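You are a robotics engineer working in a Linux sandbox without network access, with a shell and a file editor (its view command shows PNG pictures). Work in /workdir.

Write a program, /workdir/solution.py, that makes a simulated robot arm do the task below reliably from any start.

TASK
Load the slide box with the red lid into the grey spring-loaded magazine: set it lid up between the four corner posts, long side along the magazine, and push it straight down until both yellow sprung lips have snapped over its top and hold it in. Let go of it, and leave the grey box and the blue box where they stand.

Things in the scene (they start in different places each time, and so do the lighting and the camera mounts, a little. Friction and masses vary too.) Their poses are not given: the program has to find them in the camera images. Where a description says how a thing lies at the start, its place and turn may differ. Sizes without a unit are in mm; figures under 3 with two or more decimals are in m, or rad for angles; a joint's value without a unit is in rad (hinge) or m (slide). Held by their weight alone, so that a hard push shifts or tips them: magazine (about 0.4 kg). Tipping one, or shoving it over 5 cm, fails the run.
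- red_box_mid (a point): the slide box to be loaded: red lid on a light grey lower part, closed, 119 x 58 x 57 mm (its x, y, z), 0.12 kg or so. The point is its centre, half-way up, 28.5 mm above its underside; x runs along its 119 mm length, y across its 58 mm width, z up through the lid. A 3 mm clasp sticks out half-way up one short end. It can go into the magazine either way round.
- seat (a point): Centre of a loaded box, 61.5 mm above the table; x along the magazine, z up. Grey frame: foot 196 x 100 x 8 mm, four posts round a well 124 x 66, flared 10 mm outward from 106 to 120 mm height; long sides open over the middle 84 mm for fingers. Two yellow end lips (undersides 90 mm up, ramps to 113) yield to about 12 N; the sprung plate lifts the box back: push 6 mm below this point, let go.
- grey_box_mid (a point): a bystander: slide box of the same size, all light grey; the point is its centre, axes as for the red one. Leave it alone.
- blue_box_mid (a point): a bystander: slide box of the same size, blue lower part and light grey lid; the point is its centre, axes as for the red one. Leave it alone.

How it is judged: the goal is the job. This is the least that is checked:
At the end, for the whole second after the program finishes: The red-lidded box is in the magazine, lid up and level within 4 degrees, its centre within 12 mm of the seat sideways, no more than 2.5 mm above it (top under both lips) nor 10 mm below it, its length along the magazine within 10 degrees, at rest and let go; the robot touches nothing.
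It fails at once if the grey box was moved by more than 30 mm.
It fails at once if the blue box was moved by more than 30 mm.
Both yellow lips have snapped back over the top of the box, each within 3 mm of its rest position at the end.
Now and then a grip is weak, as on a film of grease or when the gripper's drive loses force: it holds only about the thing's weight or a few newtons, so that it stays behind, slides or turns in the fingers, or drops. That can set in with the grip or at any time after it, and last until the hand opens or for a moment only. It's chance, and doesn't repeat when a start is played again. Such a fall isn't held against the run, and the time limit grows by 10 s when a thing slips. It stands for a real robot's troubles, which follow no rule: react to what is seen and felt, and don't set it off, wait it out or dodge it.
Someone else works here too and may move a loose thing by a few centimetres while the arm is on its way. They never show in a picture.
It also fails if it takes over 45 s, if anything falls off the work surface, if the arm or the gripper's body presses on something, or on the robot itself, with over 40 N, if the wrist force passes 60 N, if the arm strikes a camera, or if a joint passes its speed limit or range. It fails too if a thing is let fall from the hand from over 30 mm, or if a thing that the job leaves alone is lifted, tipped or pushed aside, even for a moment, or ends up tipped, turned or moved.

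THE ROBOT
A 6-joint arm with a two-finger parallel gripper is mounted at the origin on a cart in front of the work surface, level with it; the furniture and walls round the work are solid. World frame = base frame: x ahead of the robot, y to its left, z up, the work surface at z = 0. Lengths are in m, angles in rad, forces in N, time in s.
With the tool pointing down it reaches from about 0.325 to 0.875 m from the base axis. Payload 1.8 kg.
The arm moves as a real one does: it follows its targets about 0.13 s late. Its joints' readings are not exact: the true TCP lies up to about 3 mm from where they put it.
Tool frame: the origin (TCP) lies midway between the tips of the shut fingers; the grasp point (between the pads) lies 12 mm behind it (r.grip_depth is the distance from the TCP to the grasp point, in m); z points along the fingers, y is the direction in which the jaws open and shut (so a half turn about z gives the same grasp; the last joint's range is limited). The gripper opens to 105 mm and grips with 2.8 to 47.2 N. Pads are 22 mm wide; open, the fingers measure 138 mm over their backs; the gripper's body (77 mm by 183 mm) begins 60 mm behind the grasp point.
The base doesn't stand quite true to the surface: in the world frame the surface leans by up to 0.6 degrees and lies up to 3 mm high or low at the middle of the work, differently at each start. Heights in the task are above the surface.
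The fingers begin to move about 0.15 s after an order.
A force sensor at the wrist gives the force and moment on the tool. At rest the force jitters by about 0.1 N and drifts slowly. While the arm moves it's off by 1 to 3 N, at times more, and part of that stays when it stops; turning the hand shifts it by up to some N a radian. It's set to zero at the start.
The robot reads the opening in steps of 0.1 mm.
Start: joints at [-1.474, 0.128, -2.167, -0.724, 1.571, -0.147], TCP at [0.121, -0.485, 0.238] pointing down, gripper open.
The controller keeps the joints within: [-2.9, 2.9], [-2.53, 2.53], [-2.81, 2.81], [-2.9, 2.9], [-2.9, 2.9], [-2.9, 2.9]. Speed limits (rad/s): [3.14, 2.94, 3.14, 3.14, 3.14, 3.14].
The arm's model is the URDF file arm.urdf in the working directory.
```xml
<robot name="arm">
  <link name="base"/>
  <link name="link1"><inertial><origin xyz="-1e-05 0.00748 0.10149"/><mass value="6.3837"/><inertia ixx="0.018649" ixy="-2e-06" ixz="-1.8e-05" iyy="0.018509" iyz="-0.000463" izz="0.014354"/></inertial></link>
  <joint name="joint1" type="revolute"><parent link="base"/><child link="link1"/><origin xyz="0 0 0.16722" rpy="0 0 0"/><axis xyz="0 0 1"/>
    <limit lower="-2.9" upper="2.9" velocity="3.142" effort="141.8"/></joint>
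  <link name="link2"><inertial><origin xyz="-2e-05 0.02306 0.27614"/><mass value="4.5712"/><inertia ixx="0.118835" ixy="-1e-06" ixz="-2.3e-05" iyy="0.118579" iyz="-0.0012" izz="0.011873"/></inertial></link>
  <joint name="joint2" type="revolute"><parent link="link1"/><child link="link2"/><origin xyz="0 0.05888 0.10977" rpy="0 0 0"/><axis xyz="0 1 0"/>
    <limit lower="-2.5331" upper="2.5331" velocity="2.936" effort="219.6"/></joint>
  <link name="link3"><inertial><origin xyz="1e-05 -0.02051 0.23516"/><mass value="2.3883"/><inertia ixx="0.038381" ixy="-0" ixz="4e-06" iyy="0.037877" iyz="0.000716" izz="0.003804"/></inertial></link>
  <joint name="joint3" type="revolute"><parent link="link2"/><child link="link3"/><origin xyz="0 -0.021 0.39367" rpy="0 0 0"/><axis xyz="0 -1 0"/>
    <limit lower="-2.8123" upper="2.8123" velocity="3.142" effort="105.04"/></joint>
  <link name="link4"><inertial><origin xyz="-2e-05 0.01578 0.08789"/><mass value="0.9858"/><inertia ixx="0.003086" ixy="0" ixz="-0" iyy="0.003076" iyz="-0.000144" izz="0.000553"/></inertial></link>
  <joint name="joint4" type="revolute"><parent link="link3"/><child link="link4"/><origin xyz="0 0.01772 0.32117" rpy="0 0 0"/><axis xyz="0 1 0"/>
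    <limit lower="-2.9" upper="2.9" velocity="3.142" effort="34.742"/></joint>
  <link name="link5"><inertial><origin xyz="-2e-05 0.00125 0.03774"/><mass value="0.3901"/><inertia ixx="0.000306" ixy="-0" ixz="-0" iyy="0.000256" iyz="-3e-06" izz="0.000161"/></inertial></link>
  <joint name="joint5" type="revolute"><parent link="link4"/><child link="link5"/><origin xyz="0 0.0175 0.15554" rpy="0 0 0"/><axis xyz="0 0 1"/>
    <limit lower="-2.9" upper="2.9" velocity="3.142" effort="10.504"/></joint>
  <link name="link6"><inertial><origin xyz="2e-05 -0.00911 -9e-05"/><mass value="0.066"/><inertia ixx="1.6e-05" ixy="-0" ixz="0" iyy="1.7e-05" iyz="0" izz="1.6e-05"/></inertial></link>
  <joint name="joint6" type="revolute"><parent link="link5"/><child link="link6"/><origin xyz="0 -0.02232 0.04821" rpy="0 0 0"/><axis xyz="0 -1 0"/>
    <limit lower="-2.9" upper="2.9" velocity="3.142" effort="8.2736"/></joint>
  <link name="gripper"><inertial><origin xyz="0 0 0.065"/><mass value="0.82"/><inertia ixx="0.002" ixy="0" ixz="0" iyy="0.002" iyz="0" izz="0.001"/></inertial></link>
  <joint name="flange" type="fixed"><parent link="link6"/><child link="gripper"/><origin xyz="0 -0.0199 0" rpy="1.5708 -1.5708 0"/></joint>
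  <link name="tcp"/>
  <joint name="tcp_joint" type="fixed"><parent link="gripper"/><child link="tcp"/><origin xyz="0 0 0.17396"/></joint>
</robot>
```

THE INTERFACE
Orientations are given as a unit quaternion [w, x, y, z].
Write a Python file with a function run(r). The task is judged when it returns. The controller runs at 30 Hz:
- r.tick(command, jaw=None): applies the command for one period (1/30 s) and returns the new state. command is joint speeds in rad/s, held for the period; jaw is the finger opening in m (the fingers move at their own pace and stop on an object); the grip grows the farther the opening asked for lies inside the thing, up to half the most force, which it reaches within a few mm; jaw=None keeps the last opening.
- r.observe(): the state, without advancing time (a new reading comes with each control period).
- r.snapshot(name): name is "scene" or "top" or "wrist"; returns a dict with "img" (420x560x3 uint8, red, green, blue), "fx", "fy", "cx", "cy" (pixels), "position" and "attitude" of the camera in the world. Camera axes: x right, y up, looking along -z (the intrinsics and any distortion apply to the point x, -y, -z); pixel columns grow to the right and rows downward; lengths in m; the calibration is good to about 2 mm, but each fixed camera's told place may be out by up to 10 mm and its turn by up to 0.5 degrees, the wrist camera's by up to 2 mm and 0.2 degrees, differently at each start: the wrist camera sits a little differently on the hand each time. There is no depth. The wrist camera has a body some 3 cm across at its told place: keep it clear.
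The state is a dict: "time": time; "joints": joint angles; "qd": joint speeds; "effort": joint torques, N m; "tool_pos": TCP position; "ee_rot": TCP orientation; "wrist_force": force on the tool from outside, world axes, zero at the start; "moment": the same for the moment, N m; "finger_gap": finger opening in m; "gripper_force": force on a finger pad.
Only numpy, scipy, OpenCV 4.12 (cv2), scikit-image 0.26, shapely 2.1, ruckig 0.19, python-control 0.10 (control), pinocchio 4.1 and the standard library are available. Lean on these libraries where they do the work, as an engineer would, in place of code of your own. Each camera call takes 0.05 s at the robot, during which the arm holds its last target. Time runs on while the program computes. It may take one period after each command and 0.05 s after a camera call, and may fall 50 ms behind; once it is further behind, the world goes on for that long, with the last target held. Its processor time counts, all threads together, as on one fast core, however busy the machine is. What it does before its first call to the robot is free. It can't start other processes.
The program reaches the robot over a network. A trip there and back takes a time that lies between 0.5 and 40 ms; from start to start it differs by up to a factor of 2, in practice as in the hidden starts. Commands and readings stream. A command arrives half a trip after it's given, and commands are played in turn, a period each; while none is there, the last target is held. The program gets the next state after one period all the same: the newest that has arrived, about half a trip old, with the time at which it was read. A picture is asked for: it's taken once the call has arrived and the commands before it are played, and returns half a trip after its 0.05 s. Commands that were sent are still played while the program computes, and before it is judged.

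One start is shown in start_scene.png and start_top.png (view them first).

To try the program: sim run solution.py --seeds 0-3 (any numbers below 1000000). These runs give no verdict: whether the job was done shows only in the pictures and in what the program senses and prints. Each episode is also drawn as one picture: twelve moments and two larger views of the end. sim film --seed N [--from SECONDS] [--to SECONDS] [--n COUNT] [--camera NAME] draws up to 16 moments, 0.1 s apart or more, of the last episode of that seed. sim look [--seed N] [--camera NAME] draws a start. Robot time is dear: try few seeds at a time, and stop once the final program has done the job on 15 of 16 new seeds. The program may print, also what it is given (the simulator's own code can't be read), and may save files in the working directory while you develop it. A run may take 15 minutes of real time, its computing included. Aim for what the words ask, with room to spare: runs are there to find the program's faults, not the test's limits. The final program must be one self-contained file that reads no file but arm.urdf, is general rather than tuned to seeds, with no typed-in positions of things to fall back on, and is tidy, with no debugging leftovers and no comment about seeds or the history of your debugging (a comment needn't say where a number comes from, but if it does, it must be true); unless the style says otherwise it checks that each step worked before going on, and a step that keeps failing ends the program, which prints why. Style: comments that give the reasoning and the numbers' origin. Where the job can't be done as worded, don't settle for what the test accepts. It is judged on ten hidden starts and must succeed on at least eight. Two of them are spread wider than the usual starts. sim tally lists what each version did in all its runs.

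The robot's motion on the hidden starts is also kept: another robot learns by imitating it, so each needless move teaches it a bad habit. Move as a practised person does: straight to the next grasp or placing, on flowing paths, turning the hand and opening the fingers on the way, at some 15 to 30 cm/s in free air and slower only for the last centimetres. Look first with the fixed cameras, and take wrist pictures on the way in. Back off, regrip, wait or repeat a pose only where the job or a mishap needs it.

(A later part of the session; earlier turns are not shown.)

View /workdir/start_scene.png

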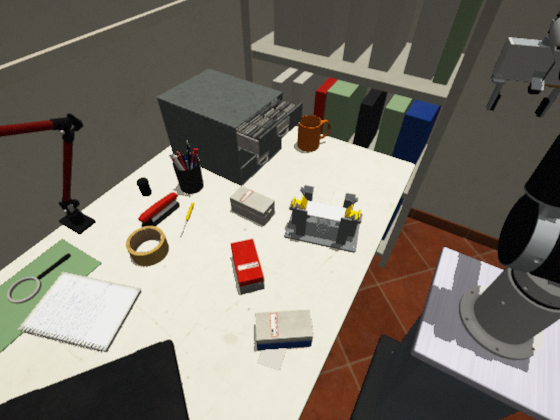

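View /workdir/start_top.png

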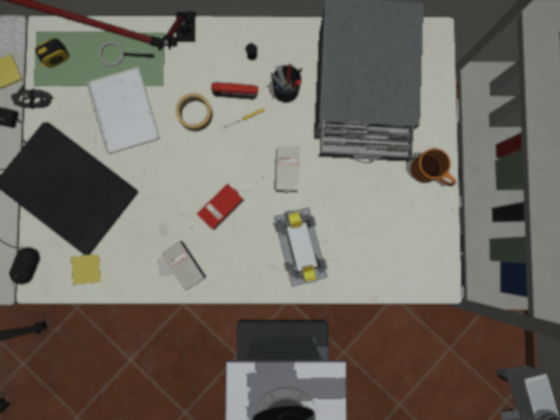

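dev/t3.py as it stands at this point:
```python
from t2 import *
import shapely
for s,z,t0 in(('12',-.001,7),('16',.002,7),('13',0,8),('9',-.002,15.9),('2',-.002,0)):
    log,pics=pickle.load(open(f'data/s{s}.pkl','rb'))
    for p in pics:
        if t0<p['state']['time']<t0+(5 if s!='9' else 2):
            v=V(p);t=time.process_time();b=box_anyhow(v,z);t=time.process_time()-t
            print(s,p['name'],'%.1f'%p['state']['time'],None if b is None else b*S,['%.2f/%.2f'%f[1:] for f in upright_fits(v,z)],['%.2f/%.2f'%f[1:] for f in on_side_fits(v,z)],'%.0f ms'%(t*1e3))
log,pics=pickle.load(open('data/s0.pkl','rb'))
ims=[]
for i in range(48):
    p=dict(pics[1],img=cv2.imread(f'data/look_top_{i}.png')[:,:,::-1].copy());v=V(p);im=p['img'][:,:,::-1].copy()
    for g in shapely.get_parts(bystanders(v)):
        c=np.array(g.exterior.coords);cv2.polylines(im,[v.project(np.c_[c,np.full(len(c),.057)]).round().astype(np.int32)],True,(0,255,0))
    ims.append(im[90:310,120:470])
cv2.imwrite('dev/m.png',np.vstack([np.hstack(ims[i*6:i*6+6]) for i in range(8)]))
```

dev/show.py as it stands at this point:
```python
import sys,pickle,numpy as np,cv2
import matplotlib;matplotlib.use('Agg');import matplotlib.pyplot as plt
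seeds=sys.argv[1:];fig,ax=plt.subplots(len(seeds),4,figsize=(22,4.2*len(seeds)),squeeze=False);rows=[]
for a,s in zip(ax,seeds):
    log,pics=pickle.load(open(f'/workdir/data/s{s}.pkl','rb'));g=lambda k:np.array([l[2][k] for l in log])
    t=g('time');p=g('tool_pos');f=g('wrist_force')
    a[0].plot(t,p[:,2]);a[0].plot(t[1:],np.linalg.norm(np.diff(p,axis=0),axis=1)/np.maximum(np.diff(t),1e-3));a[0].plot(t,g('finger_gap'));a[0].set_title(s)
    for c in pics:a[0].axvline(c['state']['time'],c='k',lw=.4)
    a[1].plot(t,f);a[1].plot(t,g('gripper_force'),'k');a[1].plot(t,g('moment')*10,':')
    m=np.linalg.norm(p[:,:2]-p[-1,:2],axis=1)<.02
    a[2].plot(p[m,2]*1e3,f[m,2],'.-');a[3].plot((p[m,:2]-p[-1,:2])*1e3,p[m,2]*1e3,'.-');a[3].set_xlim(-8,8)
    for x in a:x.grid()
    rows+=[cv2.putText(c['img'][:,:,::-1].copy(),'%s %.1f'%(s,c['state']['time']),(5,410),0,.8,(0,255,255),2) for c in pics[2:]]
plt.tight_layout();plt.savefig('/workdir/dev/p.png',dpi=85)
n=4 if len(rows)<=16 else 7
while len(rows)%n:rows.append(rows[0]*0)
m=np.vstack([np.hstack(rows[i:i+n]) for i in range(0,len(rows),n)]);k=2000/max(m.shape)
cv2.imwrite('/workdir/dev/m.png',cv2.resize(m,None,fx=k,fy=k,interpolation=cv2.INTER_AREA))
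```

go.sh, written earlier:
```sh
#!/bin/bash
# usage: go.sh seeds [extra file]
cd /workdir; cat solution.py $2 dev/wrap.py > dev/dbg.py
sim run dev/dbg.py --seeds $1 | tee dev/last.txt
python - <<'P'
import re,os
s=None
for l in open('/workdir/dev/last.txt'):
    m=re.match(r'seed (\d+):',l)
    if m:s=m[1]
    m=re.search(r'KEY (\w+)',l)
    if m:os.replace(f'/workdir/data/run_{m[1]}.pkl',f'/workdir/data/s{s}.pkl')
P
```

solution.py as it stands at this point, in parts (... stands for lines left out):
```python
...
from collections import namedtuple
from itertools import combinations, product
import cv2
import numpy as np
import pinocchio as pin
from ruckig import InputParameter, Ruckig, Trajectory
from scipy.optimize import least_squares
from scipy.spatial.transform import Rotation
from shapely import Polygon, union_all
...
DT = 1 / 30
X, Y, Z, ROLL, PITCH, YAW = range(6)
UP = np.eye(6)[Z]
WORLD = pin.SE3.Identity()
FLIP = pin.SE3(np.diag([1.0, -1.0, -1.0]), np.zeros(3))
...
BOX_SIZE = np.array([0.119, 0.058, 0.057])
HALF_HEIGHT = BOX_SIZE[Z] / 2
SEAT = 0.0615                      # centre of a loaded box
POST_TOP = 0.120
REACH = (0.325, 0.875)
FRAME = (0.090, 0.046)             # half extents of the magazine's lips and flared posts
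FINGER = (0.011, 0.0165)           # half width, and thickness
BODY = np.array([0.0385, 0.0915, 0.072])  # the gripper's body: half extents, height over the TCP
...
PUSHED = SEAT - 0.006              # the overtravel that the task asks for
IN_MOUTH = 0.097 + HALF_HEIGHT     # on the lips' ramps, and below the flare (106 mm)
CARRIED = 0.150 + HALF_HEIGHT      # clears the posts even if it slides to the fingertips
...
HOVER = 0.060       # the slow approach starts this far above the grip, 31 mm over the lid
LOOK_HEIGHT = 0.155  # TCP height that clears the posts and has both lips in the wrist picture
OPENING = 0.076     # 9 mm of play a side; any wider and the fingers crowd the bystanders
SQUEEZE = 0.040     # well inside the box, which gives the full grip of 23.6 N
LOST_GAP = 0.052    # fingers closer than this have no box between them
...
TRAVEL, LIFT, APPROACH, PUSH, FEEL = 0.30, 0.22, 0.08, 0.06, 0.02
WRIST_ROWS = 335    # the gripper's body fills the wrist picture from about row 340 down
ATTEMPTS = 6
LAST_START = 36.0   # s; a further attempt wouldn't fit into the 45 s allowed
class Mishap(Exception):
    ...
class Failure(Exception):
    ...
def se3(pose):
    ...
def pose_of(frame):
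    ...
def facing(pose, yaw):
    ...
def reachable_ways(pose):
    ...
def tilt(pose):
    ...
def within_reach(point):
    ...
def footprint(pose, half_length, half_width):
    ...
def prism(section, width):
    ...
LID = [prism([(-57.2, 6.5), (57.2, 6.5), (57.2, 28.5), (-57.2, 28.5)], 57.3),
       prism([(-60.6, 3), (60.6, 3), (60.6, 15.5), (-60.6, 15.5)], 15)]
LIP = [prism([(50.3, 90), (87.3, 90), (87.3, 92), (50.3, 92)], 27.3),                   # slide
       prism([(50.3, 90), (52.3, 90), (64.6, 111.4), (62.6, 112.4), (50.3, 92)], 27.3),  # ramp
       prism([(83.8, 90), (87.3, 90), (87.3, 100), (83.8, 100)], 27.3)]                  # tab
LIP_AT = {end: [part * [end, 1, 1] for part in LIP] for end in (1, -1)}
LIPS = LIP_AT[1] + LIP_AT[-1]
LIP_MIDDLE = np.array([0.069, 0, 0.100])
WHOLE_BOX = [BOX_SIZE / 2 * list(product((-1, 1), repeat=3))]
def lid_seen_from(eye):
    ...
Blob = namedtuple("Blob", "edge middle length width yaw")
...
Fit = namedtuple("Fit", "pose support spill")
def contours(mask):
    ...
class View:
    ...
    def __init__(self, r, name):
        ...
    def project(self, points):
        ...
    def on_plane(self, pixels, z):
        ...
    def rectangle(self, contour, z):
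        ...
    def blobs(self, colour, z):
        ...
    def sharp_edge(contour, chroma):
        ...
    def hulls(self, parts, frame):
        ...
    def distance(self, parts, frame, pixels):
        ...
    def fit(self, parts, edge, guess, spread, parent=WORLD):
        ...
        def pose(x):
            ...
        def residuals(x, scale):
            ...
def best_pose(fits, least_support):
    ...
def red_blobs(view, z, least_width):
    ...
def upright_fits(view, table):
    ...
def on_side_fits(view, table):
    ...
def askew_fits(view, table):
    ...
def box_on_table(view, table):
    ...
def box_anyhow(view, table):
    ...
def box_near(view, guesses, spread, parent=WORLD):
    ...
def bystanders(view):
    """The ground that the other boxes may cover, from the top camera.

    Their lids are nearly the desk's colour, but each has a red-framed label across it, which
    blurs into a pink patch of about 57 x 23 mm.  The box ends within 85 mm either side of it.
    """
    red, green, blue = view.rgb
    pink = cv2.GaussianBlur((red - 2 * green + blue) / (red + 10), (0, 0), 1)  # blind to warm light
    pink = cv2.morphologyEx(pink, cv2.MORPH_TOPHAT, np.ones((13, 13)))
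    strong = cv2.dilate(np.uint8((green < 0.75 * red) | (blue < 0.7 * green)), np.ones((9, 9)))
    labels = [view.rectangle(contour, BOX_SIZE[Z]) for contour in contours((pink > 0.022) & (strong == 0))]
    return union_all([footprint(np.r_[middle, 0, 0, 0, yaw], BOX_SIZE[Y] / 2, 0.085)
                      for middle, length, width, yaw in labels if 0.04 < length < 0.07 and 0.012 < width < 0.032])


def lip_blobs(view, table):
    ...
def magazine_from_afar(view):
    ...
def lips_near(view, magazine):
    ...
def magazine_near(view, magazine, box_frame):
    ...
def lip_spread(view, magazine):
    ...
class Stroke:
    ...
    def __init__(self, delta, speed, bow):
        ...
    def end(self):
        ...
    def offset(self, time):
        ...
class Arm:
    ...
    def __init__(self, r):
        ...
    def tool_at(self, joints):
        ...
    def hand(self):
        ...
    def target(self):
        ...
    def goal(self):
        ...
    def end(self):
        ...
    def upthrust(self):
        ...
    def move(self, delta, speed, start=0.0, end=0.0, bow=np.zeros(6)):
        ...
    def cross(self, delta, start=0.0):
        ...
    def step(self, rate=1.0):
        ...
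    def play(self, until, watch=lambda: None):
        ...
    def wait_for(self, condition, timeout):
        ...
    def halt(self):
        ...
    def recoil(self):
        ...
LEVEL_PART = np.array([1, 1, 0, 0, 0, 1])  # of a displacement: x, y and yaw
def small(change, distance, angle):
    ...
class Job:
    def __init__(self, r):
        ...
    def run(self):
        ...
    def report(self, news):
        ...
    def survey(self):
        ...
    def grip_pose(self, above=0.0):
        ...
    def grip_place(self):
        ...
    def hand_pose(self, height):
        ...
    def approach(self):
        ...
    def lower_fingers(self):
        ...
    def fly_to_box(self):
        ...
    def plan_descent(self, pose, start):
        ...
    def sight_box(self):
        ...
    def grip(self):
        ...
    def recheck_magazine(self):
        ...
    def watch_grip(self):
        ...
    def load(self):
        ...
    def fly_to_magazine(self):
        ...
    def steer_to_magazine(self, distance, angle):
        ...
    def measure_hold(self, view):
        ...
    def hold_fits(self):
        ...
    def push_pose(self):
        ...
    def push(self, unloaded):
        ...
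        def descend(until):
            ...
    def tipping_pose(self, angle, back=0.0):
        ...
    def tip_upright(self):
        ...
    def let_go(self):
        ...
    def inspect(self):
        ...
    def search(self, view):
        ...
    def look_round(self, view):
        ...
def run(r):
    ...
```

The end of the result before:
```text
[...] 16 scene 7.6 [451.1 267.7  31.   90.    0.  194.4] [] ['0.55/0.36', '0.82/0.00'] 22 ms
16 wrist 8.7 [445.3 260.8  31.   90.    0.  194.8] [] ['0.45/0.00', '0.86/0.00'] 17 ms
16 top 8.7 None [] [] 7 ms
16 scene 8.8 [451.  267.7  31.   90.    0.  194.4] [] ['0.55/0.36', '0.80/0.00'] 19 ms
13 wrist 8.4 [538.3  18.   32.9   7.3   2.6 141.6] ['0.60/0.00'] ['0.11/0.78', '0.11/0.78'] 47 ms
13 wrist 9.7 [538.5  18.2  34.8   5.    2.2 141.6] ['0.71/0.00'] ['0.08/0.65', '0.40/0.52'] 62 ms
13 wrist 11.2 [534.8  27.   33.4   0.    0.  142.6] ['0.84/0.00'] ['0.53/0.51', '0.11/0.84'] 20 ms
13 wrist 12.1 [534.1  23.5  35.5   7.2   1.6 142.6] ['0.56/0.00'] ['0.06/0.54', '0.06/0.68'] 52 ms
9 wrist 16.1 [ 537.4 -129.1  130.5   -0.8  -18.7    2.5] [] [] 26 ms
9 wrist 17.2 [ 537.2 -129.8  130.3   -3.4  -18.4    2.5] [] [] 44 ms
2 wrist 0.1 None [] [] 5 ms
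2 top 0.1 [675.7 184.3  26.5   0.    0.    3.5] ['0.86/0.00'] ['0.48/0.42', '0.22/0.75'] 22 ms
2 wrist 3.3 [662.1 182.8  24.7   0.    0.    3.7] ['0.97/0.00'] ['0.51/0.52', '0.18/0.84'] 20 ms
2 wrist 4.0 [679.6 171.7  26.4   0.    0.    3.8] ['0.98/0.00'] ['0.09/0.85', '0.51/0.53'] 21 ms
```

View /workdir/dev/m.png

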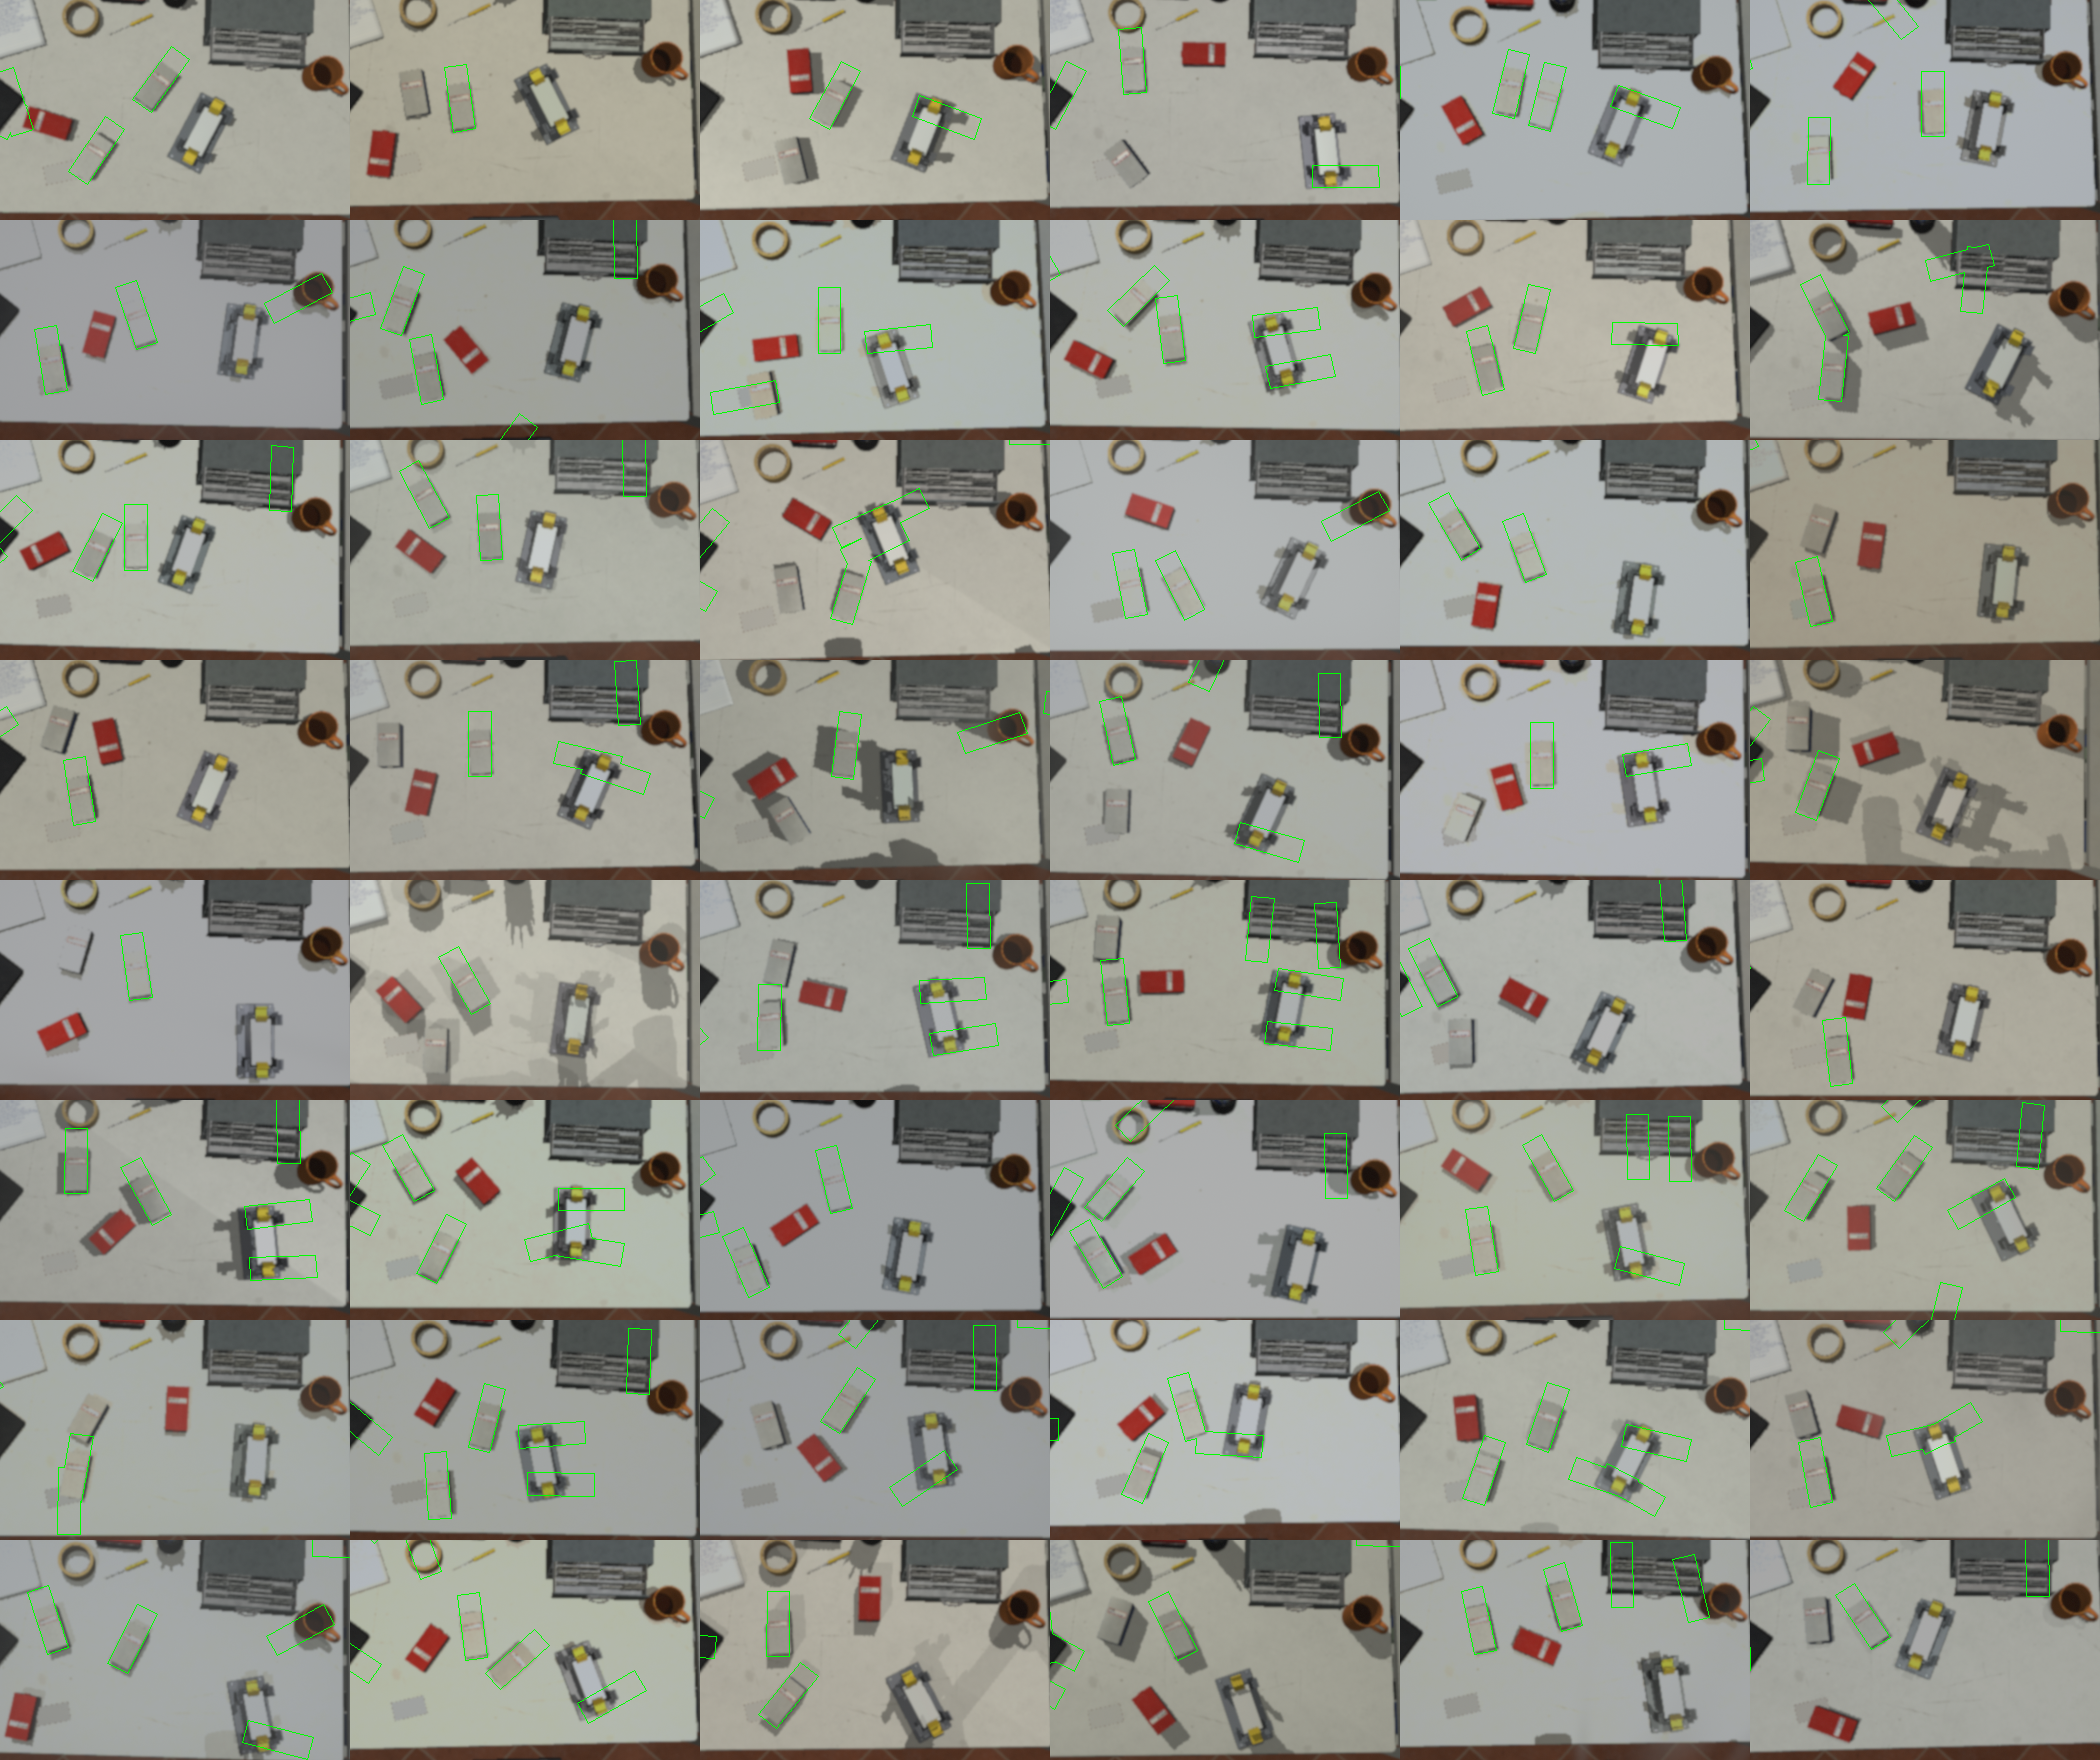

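```bash
cd /workdir; python - <<'E'
s=open('solution.py').read()
i=s.index("    pink = cv2.GaussianBlur");j=s.index("    return union_all([footprint")
s=s[:i]+'''    pink = (red - green - np.maximum(green - blue, 0)) / (red + 10)  # beige doesn't count
    pink = cv2.morphologyEx(cv2.GaussianBlur(pink, (0, 0), 1), cv2.MORPH_TOPHAT, np.ones((13, 13)))
    pale = (green > 0.65 * np.percentile(green[::8, ::8], 90)) & (green > 0.75 * red)
    labels = [view.rectangle(contour, BOX_SIZE[Z]) for contour in contours((pink > 0.022) & pale)]
'''+s[j:]
s=s.replace("if 0.04 < length < 0.07 and 0.012 < width < 0.032])","if 0.04 < length < 0.07 and 0.016 < width < 0.032])")
open('solution.py','w').write(s)
E
OMP_NUM_THREADS=1 python dev/t3.py >/dev/null; cp dev/m.png dev/m2.png
(cat dev/med_drop.py; echo DELAY=0.75) > dev/x.py; dev/go.sh 16 dev/x.py; python dev/show.py 16
```

View /workdir/dev/m2.png

View /workdir/dev/m.png

```text
seed 16: ran (41.93 s, 0.06 s of it while the program computed)
  peaks (forces smoothed over 0.04 s; joint_speed as a share of its limit): {'wrist_N': 1.9, 'joint_speed': 0.64}; upsets: ['red_box was moved 20 mm at 2.8 s']
  printed:
      0.00 box_on_table [408.7 219.   28.5   0.    0.  170.4] 0.89/0.00
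      0.00 magazine_from_afar [ 422.9 -182.7    0.     0.     0.   171.2] 0.85/0.00
      2.90 box_on_table [429.4 225.6  27.4   0.    0.  171.3] 0.91/0.00
      3.64 box_on_table [430.7 223.2  30.4   0.    0.  171.5] 0.81/0.00
      4.62 magazine_from_afar [ 422.9 -182.7    0.     0.     0.   171.2] 0.85/0.00
    6.2 s: the box slipped out of the fingers
      7.37 box_anyhow [445.4 261.3  30.9  90.    0.  194.7] 0.43/0.00 0.85/0.00
    7.4 s: the box lies on its side
      14.53 box_anyhow [450.2 251.1  30.9  90.    0.  194.8] 0.49/0.00 0.93/0.00
    14.5 s: the box lies on its side
      21.01 box_anyhow [453.4 241.8  30.9  90.    0.  195. ] 0.49/0.00 0.94/0.00
    21.0 s: the box lies on its side
      27.50 box_anyhow [456.6 232.5  30.9  90.    0.  195.2] 0.49/0.00 0.93/0.00
    27.5 s: the box lies on its side
      33.99 box_anyhow [460.  223.1  30.9  90.    0.  195.6] 0.49/0.00 0.93/0.00
    34.0 s: the box lies on its side
      40.48 box_anyhow [463.2 213.8  30.9  90.    0.  195.6] 0.49/0.00 0.93/0.00
    40.5 s: stopped: the box isn't loaded and no time is left for another attempt
    KEY c8f094d3
seed 16 drawn, picture: /workdir/pics/film_18_16.png
1 run
```

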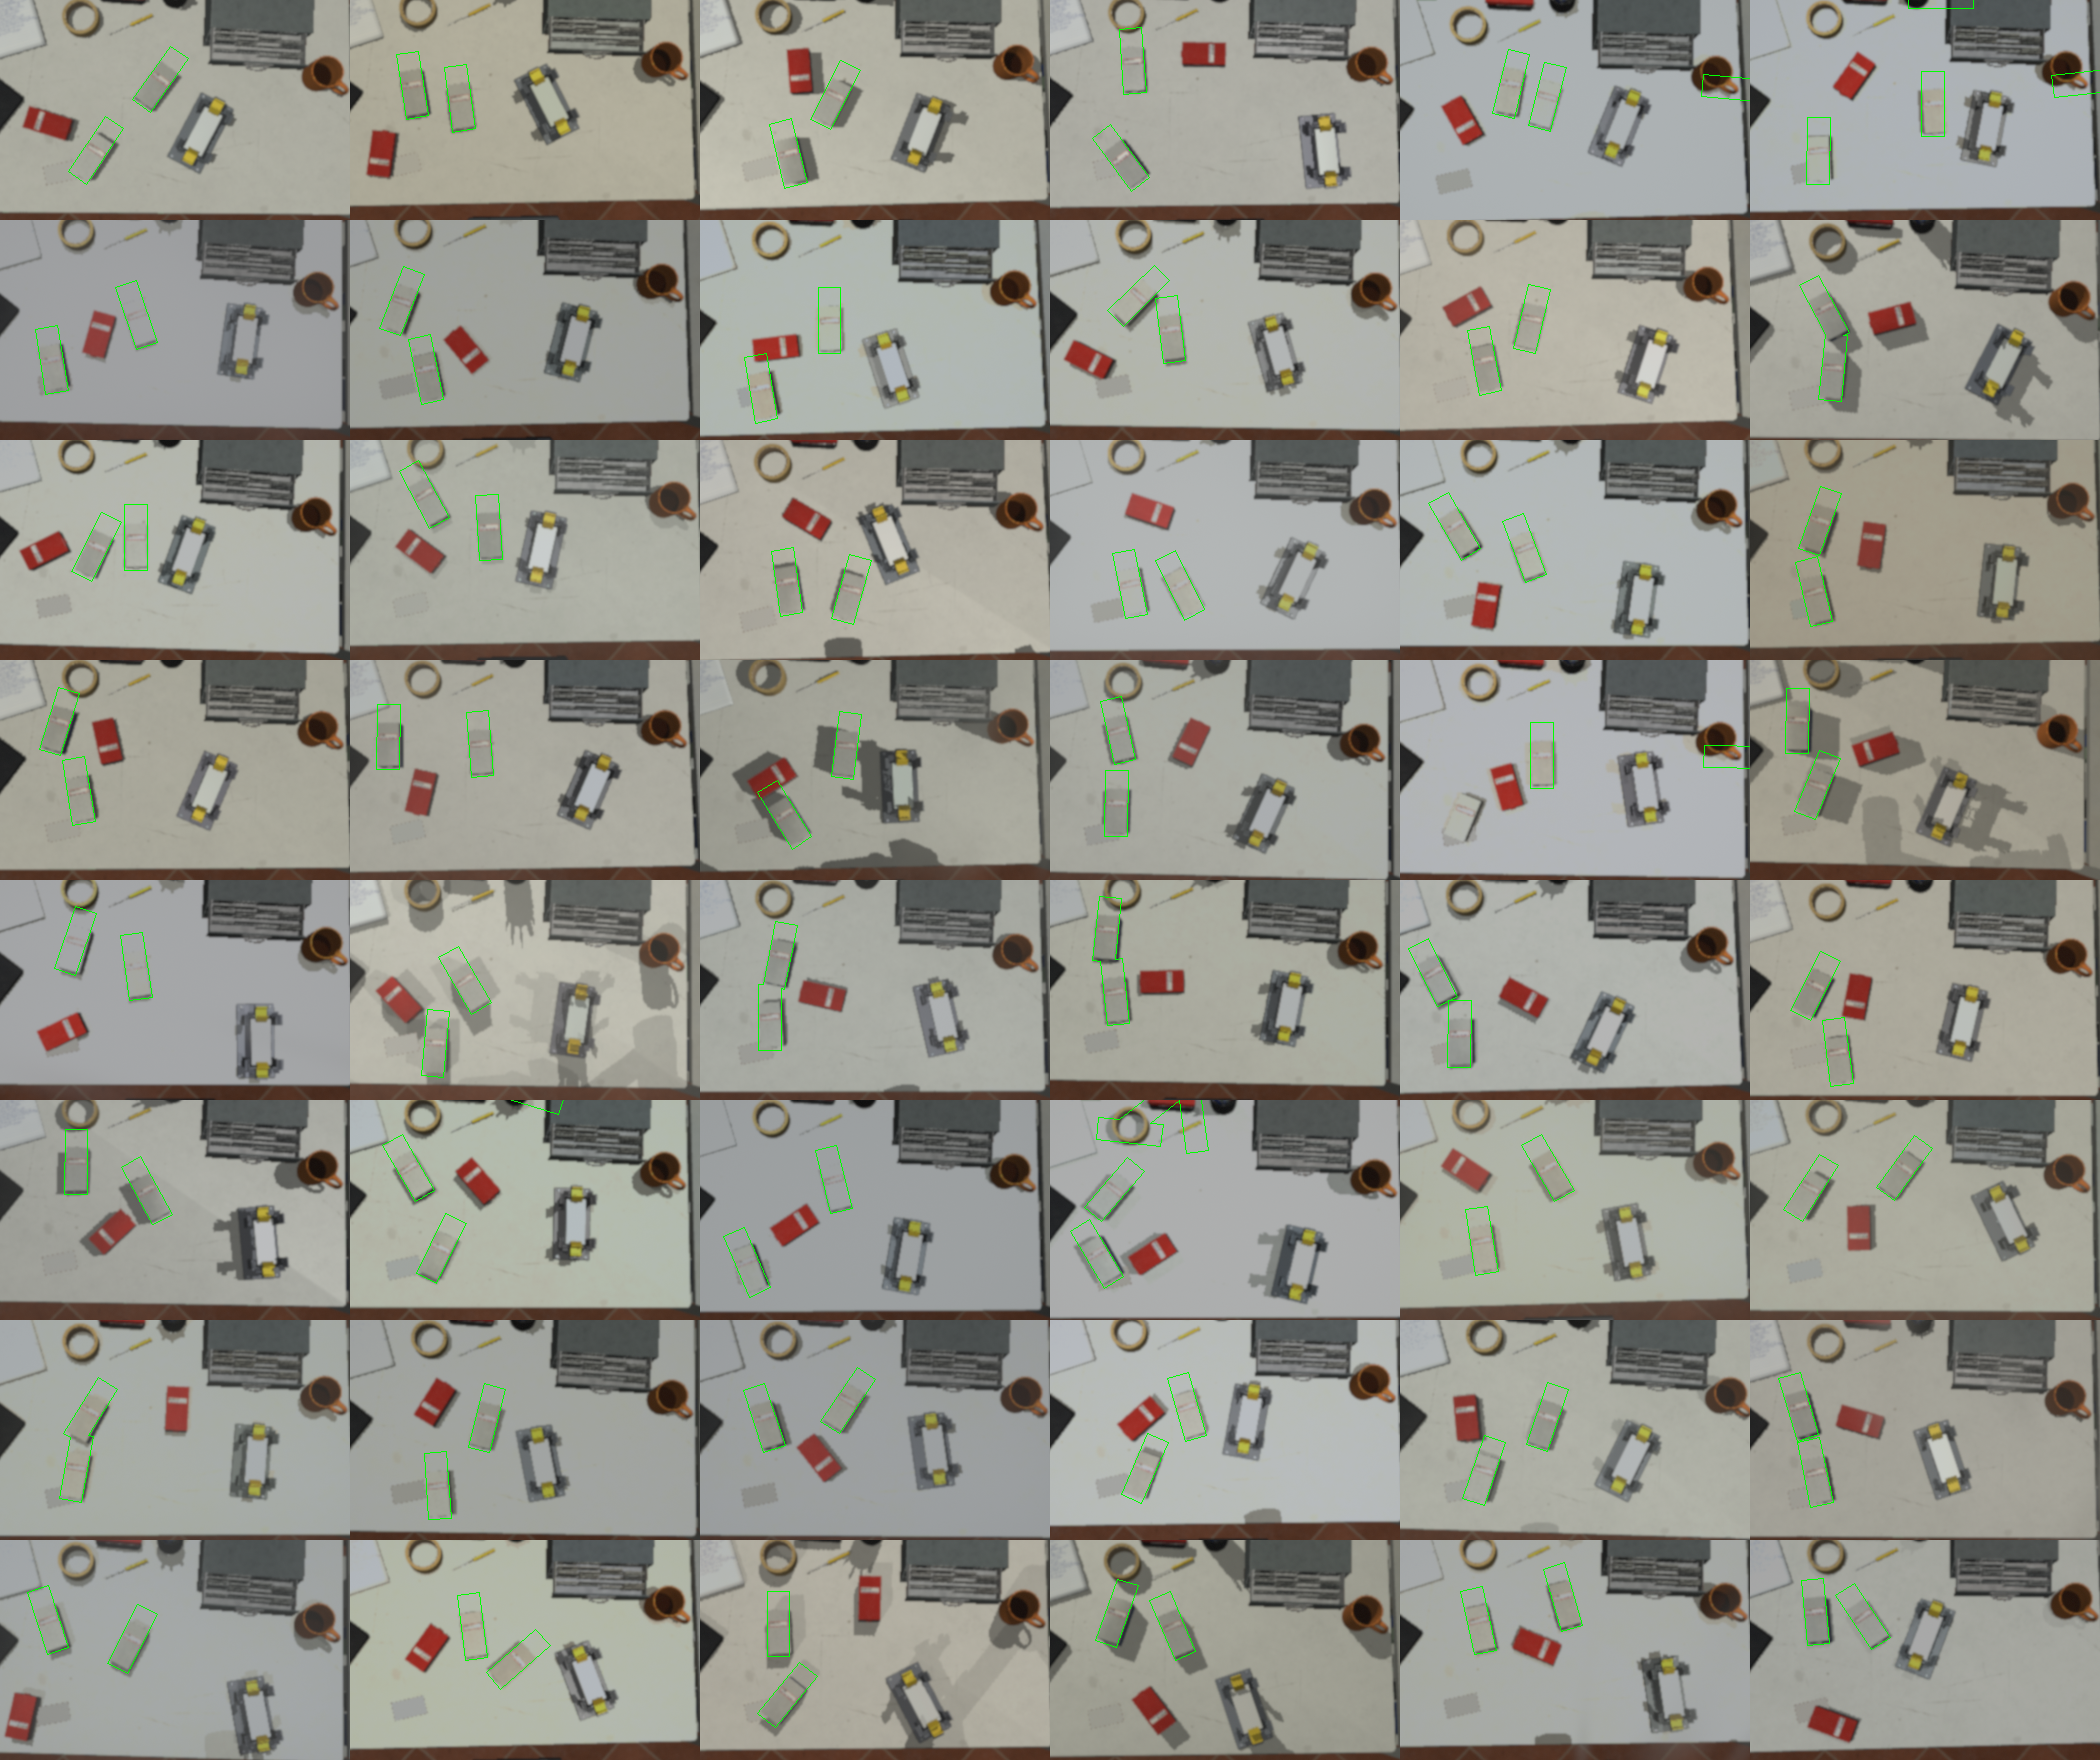

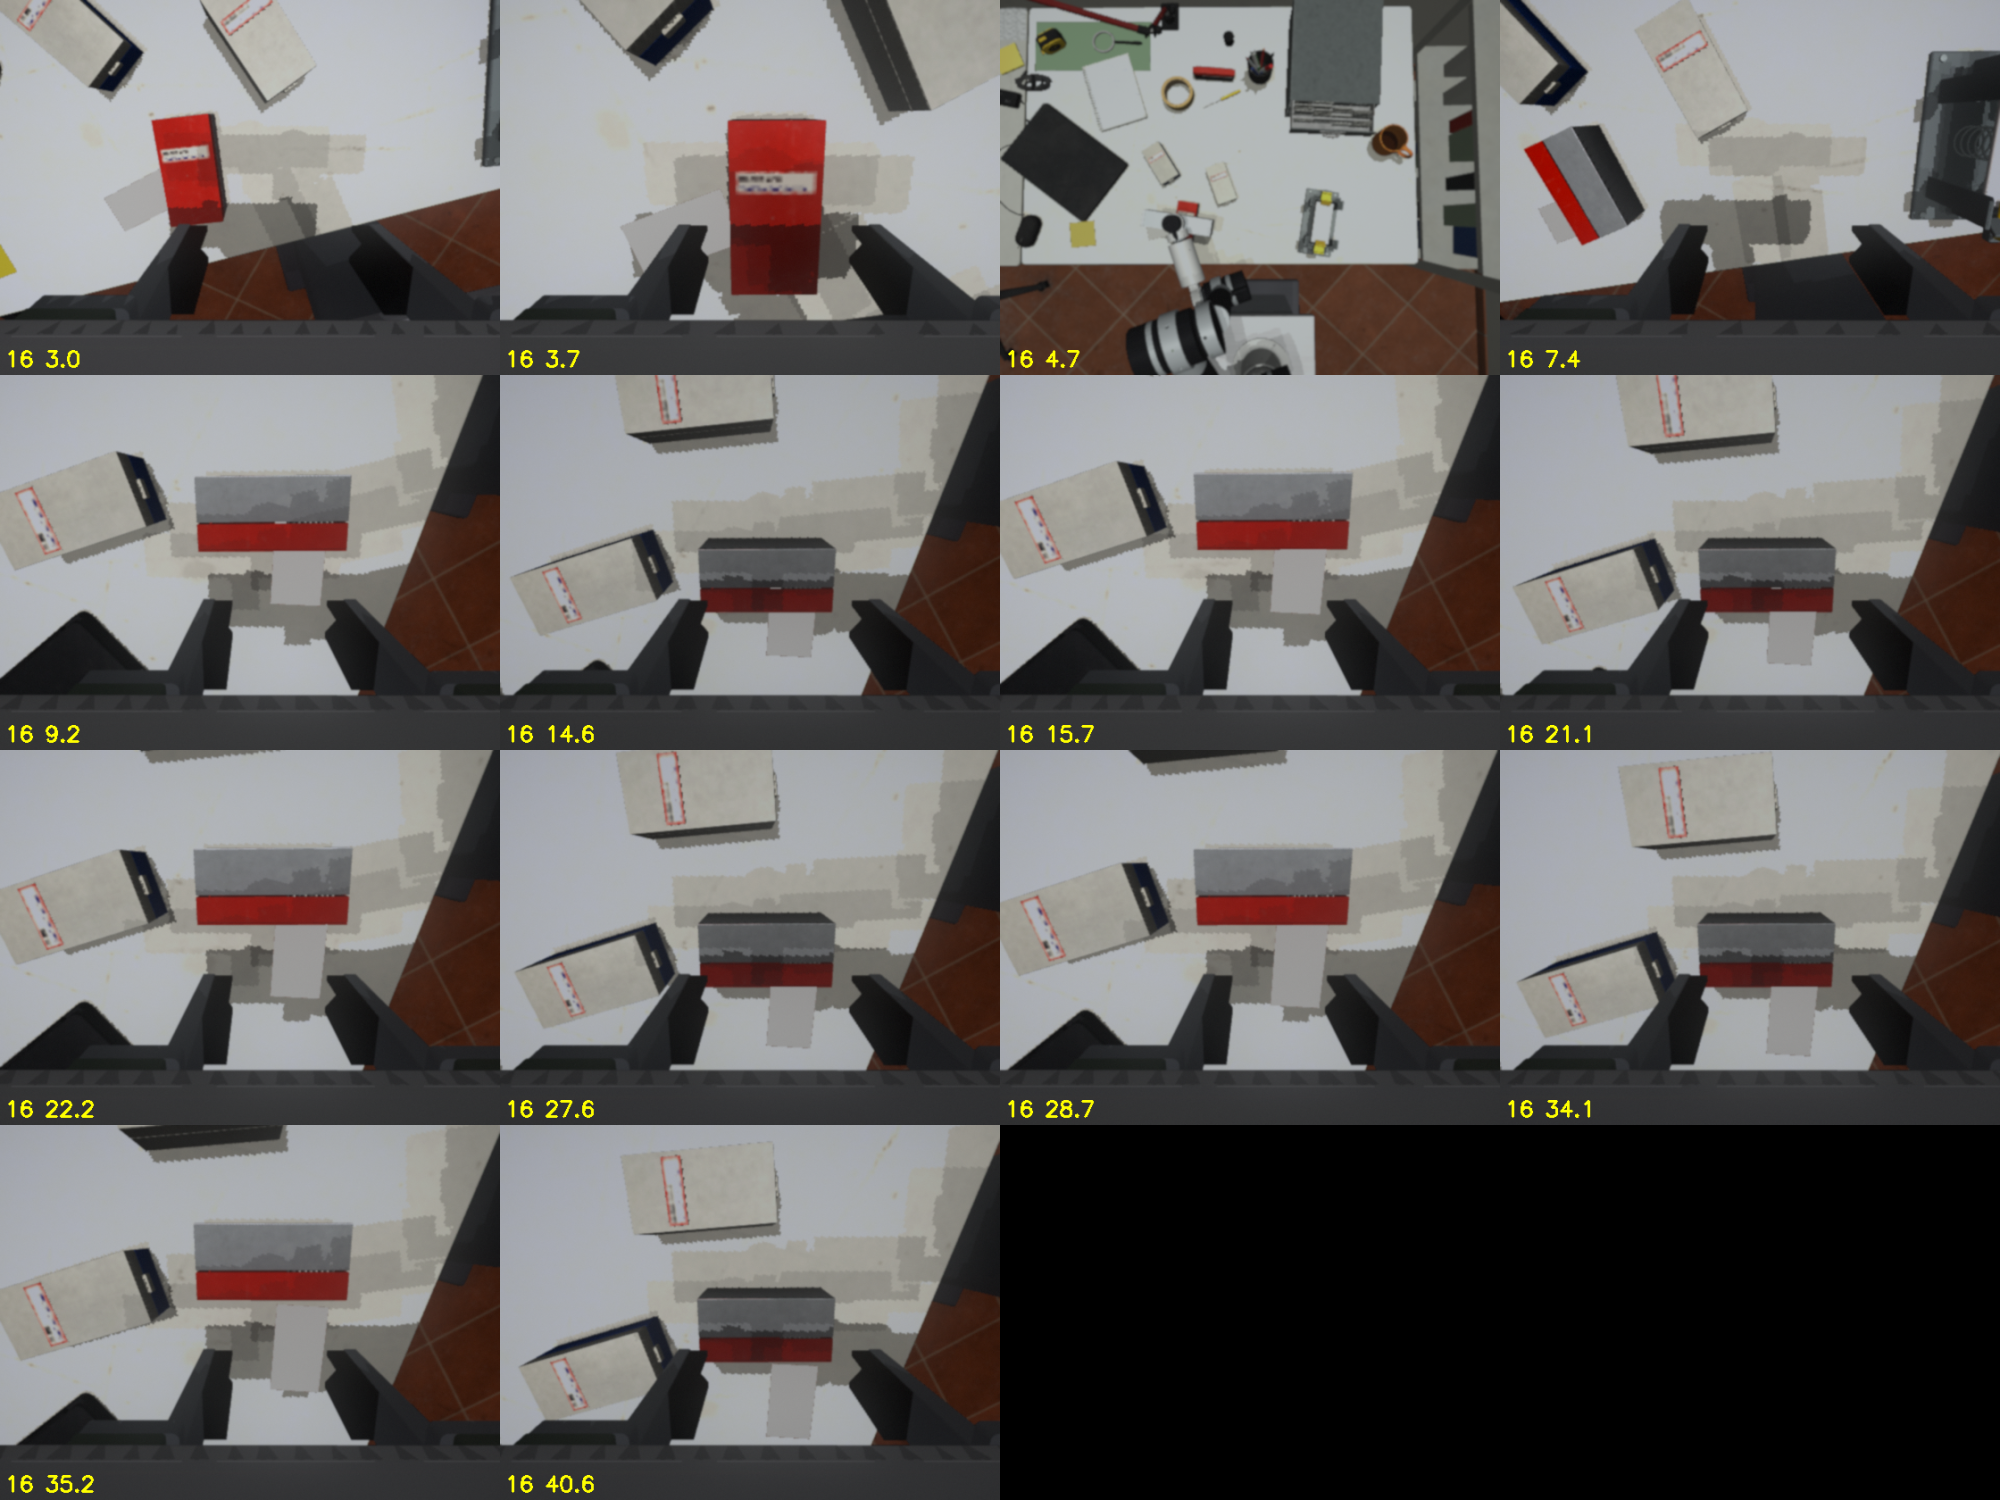

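```bash
cd /workdir; sim film --seed 16 --from 11.5 --to 13.3 --n 12 --camera wrist; python -c "
import pickle,numpy as np
np.set_printoptions(suppress=True,precision=2,linewidth=200)
log,pics=pickle.load(open('data/s16.pkl','rb'))
for c,j,s in log[::2]:
  if 11.2<s['time']<13.3: print('%.2f'%s['time'],s['tool_pos']*1e3,s['wrist_force'],s['moment'])
"; cp $(ls -t pics/part* | head -1) dev/m.png
```

View /workdir/dev/m.png

```text
picture: /workdir/pics/part_2_16.png
11.22 [436.24 306.22  53.99] [0.04 0.27 0.13] [-0.01  0.01 -0.01]
11.29 [436.29 306.24  52.84] [ 0.31 -0.11 -0.29] [-0.    0.01  0.01]
11.36 [436.4  306.31  51.26] [ 0.13  0.38 -0.47] [-0.   -0.   -0.01]
11.43 [436.19 306.19  48.88] [ 0.43  0.32 -0.17] [-0.03  0.    0.02]
11.49 [435.69 305.93  46.54] [ 0.32  0.1  -0.61] [-0.01  0.04  0.02]
11.56 [435.44 305.8   45.45] [-0.11 -0.23  0.04] [0.   0.02 0.02]
11.62 [435.66 305.86  45.59] [-0.13  0.42  0.14] [0.03 0.01 0.01]
11.69 [436.37 305.24  45.8 ] [-0.2  -0.13 -0.39] [0.   0.02 0.02]
11.76 [437.34 304.23  46.01] [ 0.58 -0.04  0.45] [ 0.02 -0.    0.01]
11.82 [437.48 302.71  45.74] [ 0.04 -0.34  0.15] [-0.01  0.02  0.01]
11.89 [437.45 301.13  45.34] [-0.06  0.28  0.41] [0.   0.02 0.  ]
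11.96 [437.43 299.35  44.86] [-0.15  0.13 -0.35] [-0.01  0.   -0.01]
12.03 [437.68 297.16  45.16] [-0.42  1.12 -0.98] [0.11 0.06 0.04]
12.09 [439.11 295.07  48.22] [-0.38  0.64 -0.5 ] [0.06 0.06 0.  ]
12.16 [440.51 292.65  52.34] [-0.51  0.36 -0.46] [ 0.04  0.03 -0.02]
12.22 [441.52 289.89  56.27] [-0.52  0.36  0.61] [0.03 0.05 0.02]
12.29 [442.49 287.    59.75] [-0.23  0.33  0.46] [-0.01 -0.   -0.  ]
12.36 [443.28 283.92  62.41] [-0.41 -0.18  0.38] [-0.    0.05 -0.  ]
12.43 [443.9  280.68  64.42] [-0.46 -0.34  0.32] [-0.01  0.02  0.01]
12.49 [444.53 277.38  66.09] [ 0.12 -0.29  0.31] [-0.    0.02 -0.01]
12.56 [445.24 273.98  67.63] [-0.07 -0.09  0.07] [0.01 0.01 0.  ]
12.62 [446.03 270.56  69.08] [-1.01 -0.16 -0.71] [0.02 0.06 0.03]
12.69 [446.9  267.05  70.41] [ 0.28 -0.08 -0.4 ] [-0.    0.01  0.01]
12.76 [447.82 263.47  71.6 ] [ 0.32 -0.71 -0.25] [-0.02  0.01  0.02]
12.82 [448.77 259.79  72.59] [ 0.04 -0.03 -0.05] [0.01 0.02 0.01]
12.89 [449.73 256.03  73.36] [-0.51  0.54 -0.1 ] [ 0.02  0.02 -0.  ]
12.96 [450.67 252.15  73.9 ] [ 0.03 -0.07 -0.21] [0.01 0.01 0.01]
13.03 [451.52 248.17  74.12] [-0.92 -0.7  -0.21] [-0.01  0.01  0.01]
13.09 [452.22 244.42  74.04] [-0.54 -0.39 -0.17] [-0.03  0.02  0.02]
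13.16 [452.67 241.73  73.84] [-0.22 -0.57 -0.18] [-0.02  0.01 -0.01]
13.22 [452.88 240.52  73.7 ] [ 0.07 -0.4   0.29] [-0.02  0.02 -0.  ]
13.29 [452.88 240.29  73.64] [ 0.17 -0.08  0.3 ] [-0.01  0.02  0.01]
```

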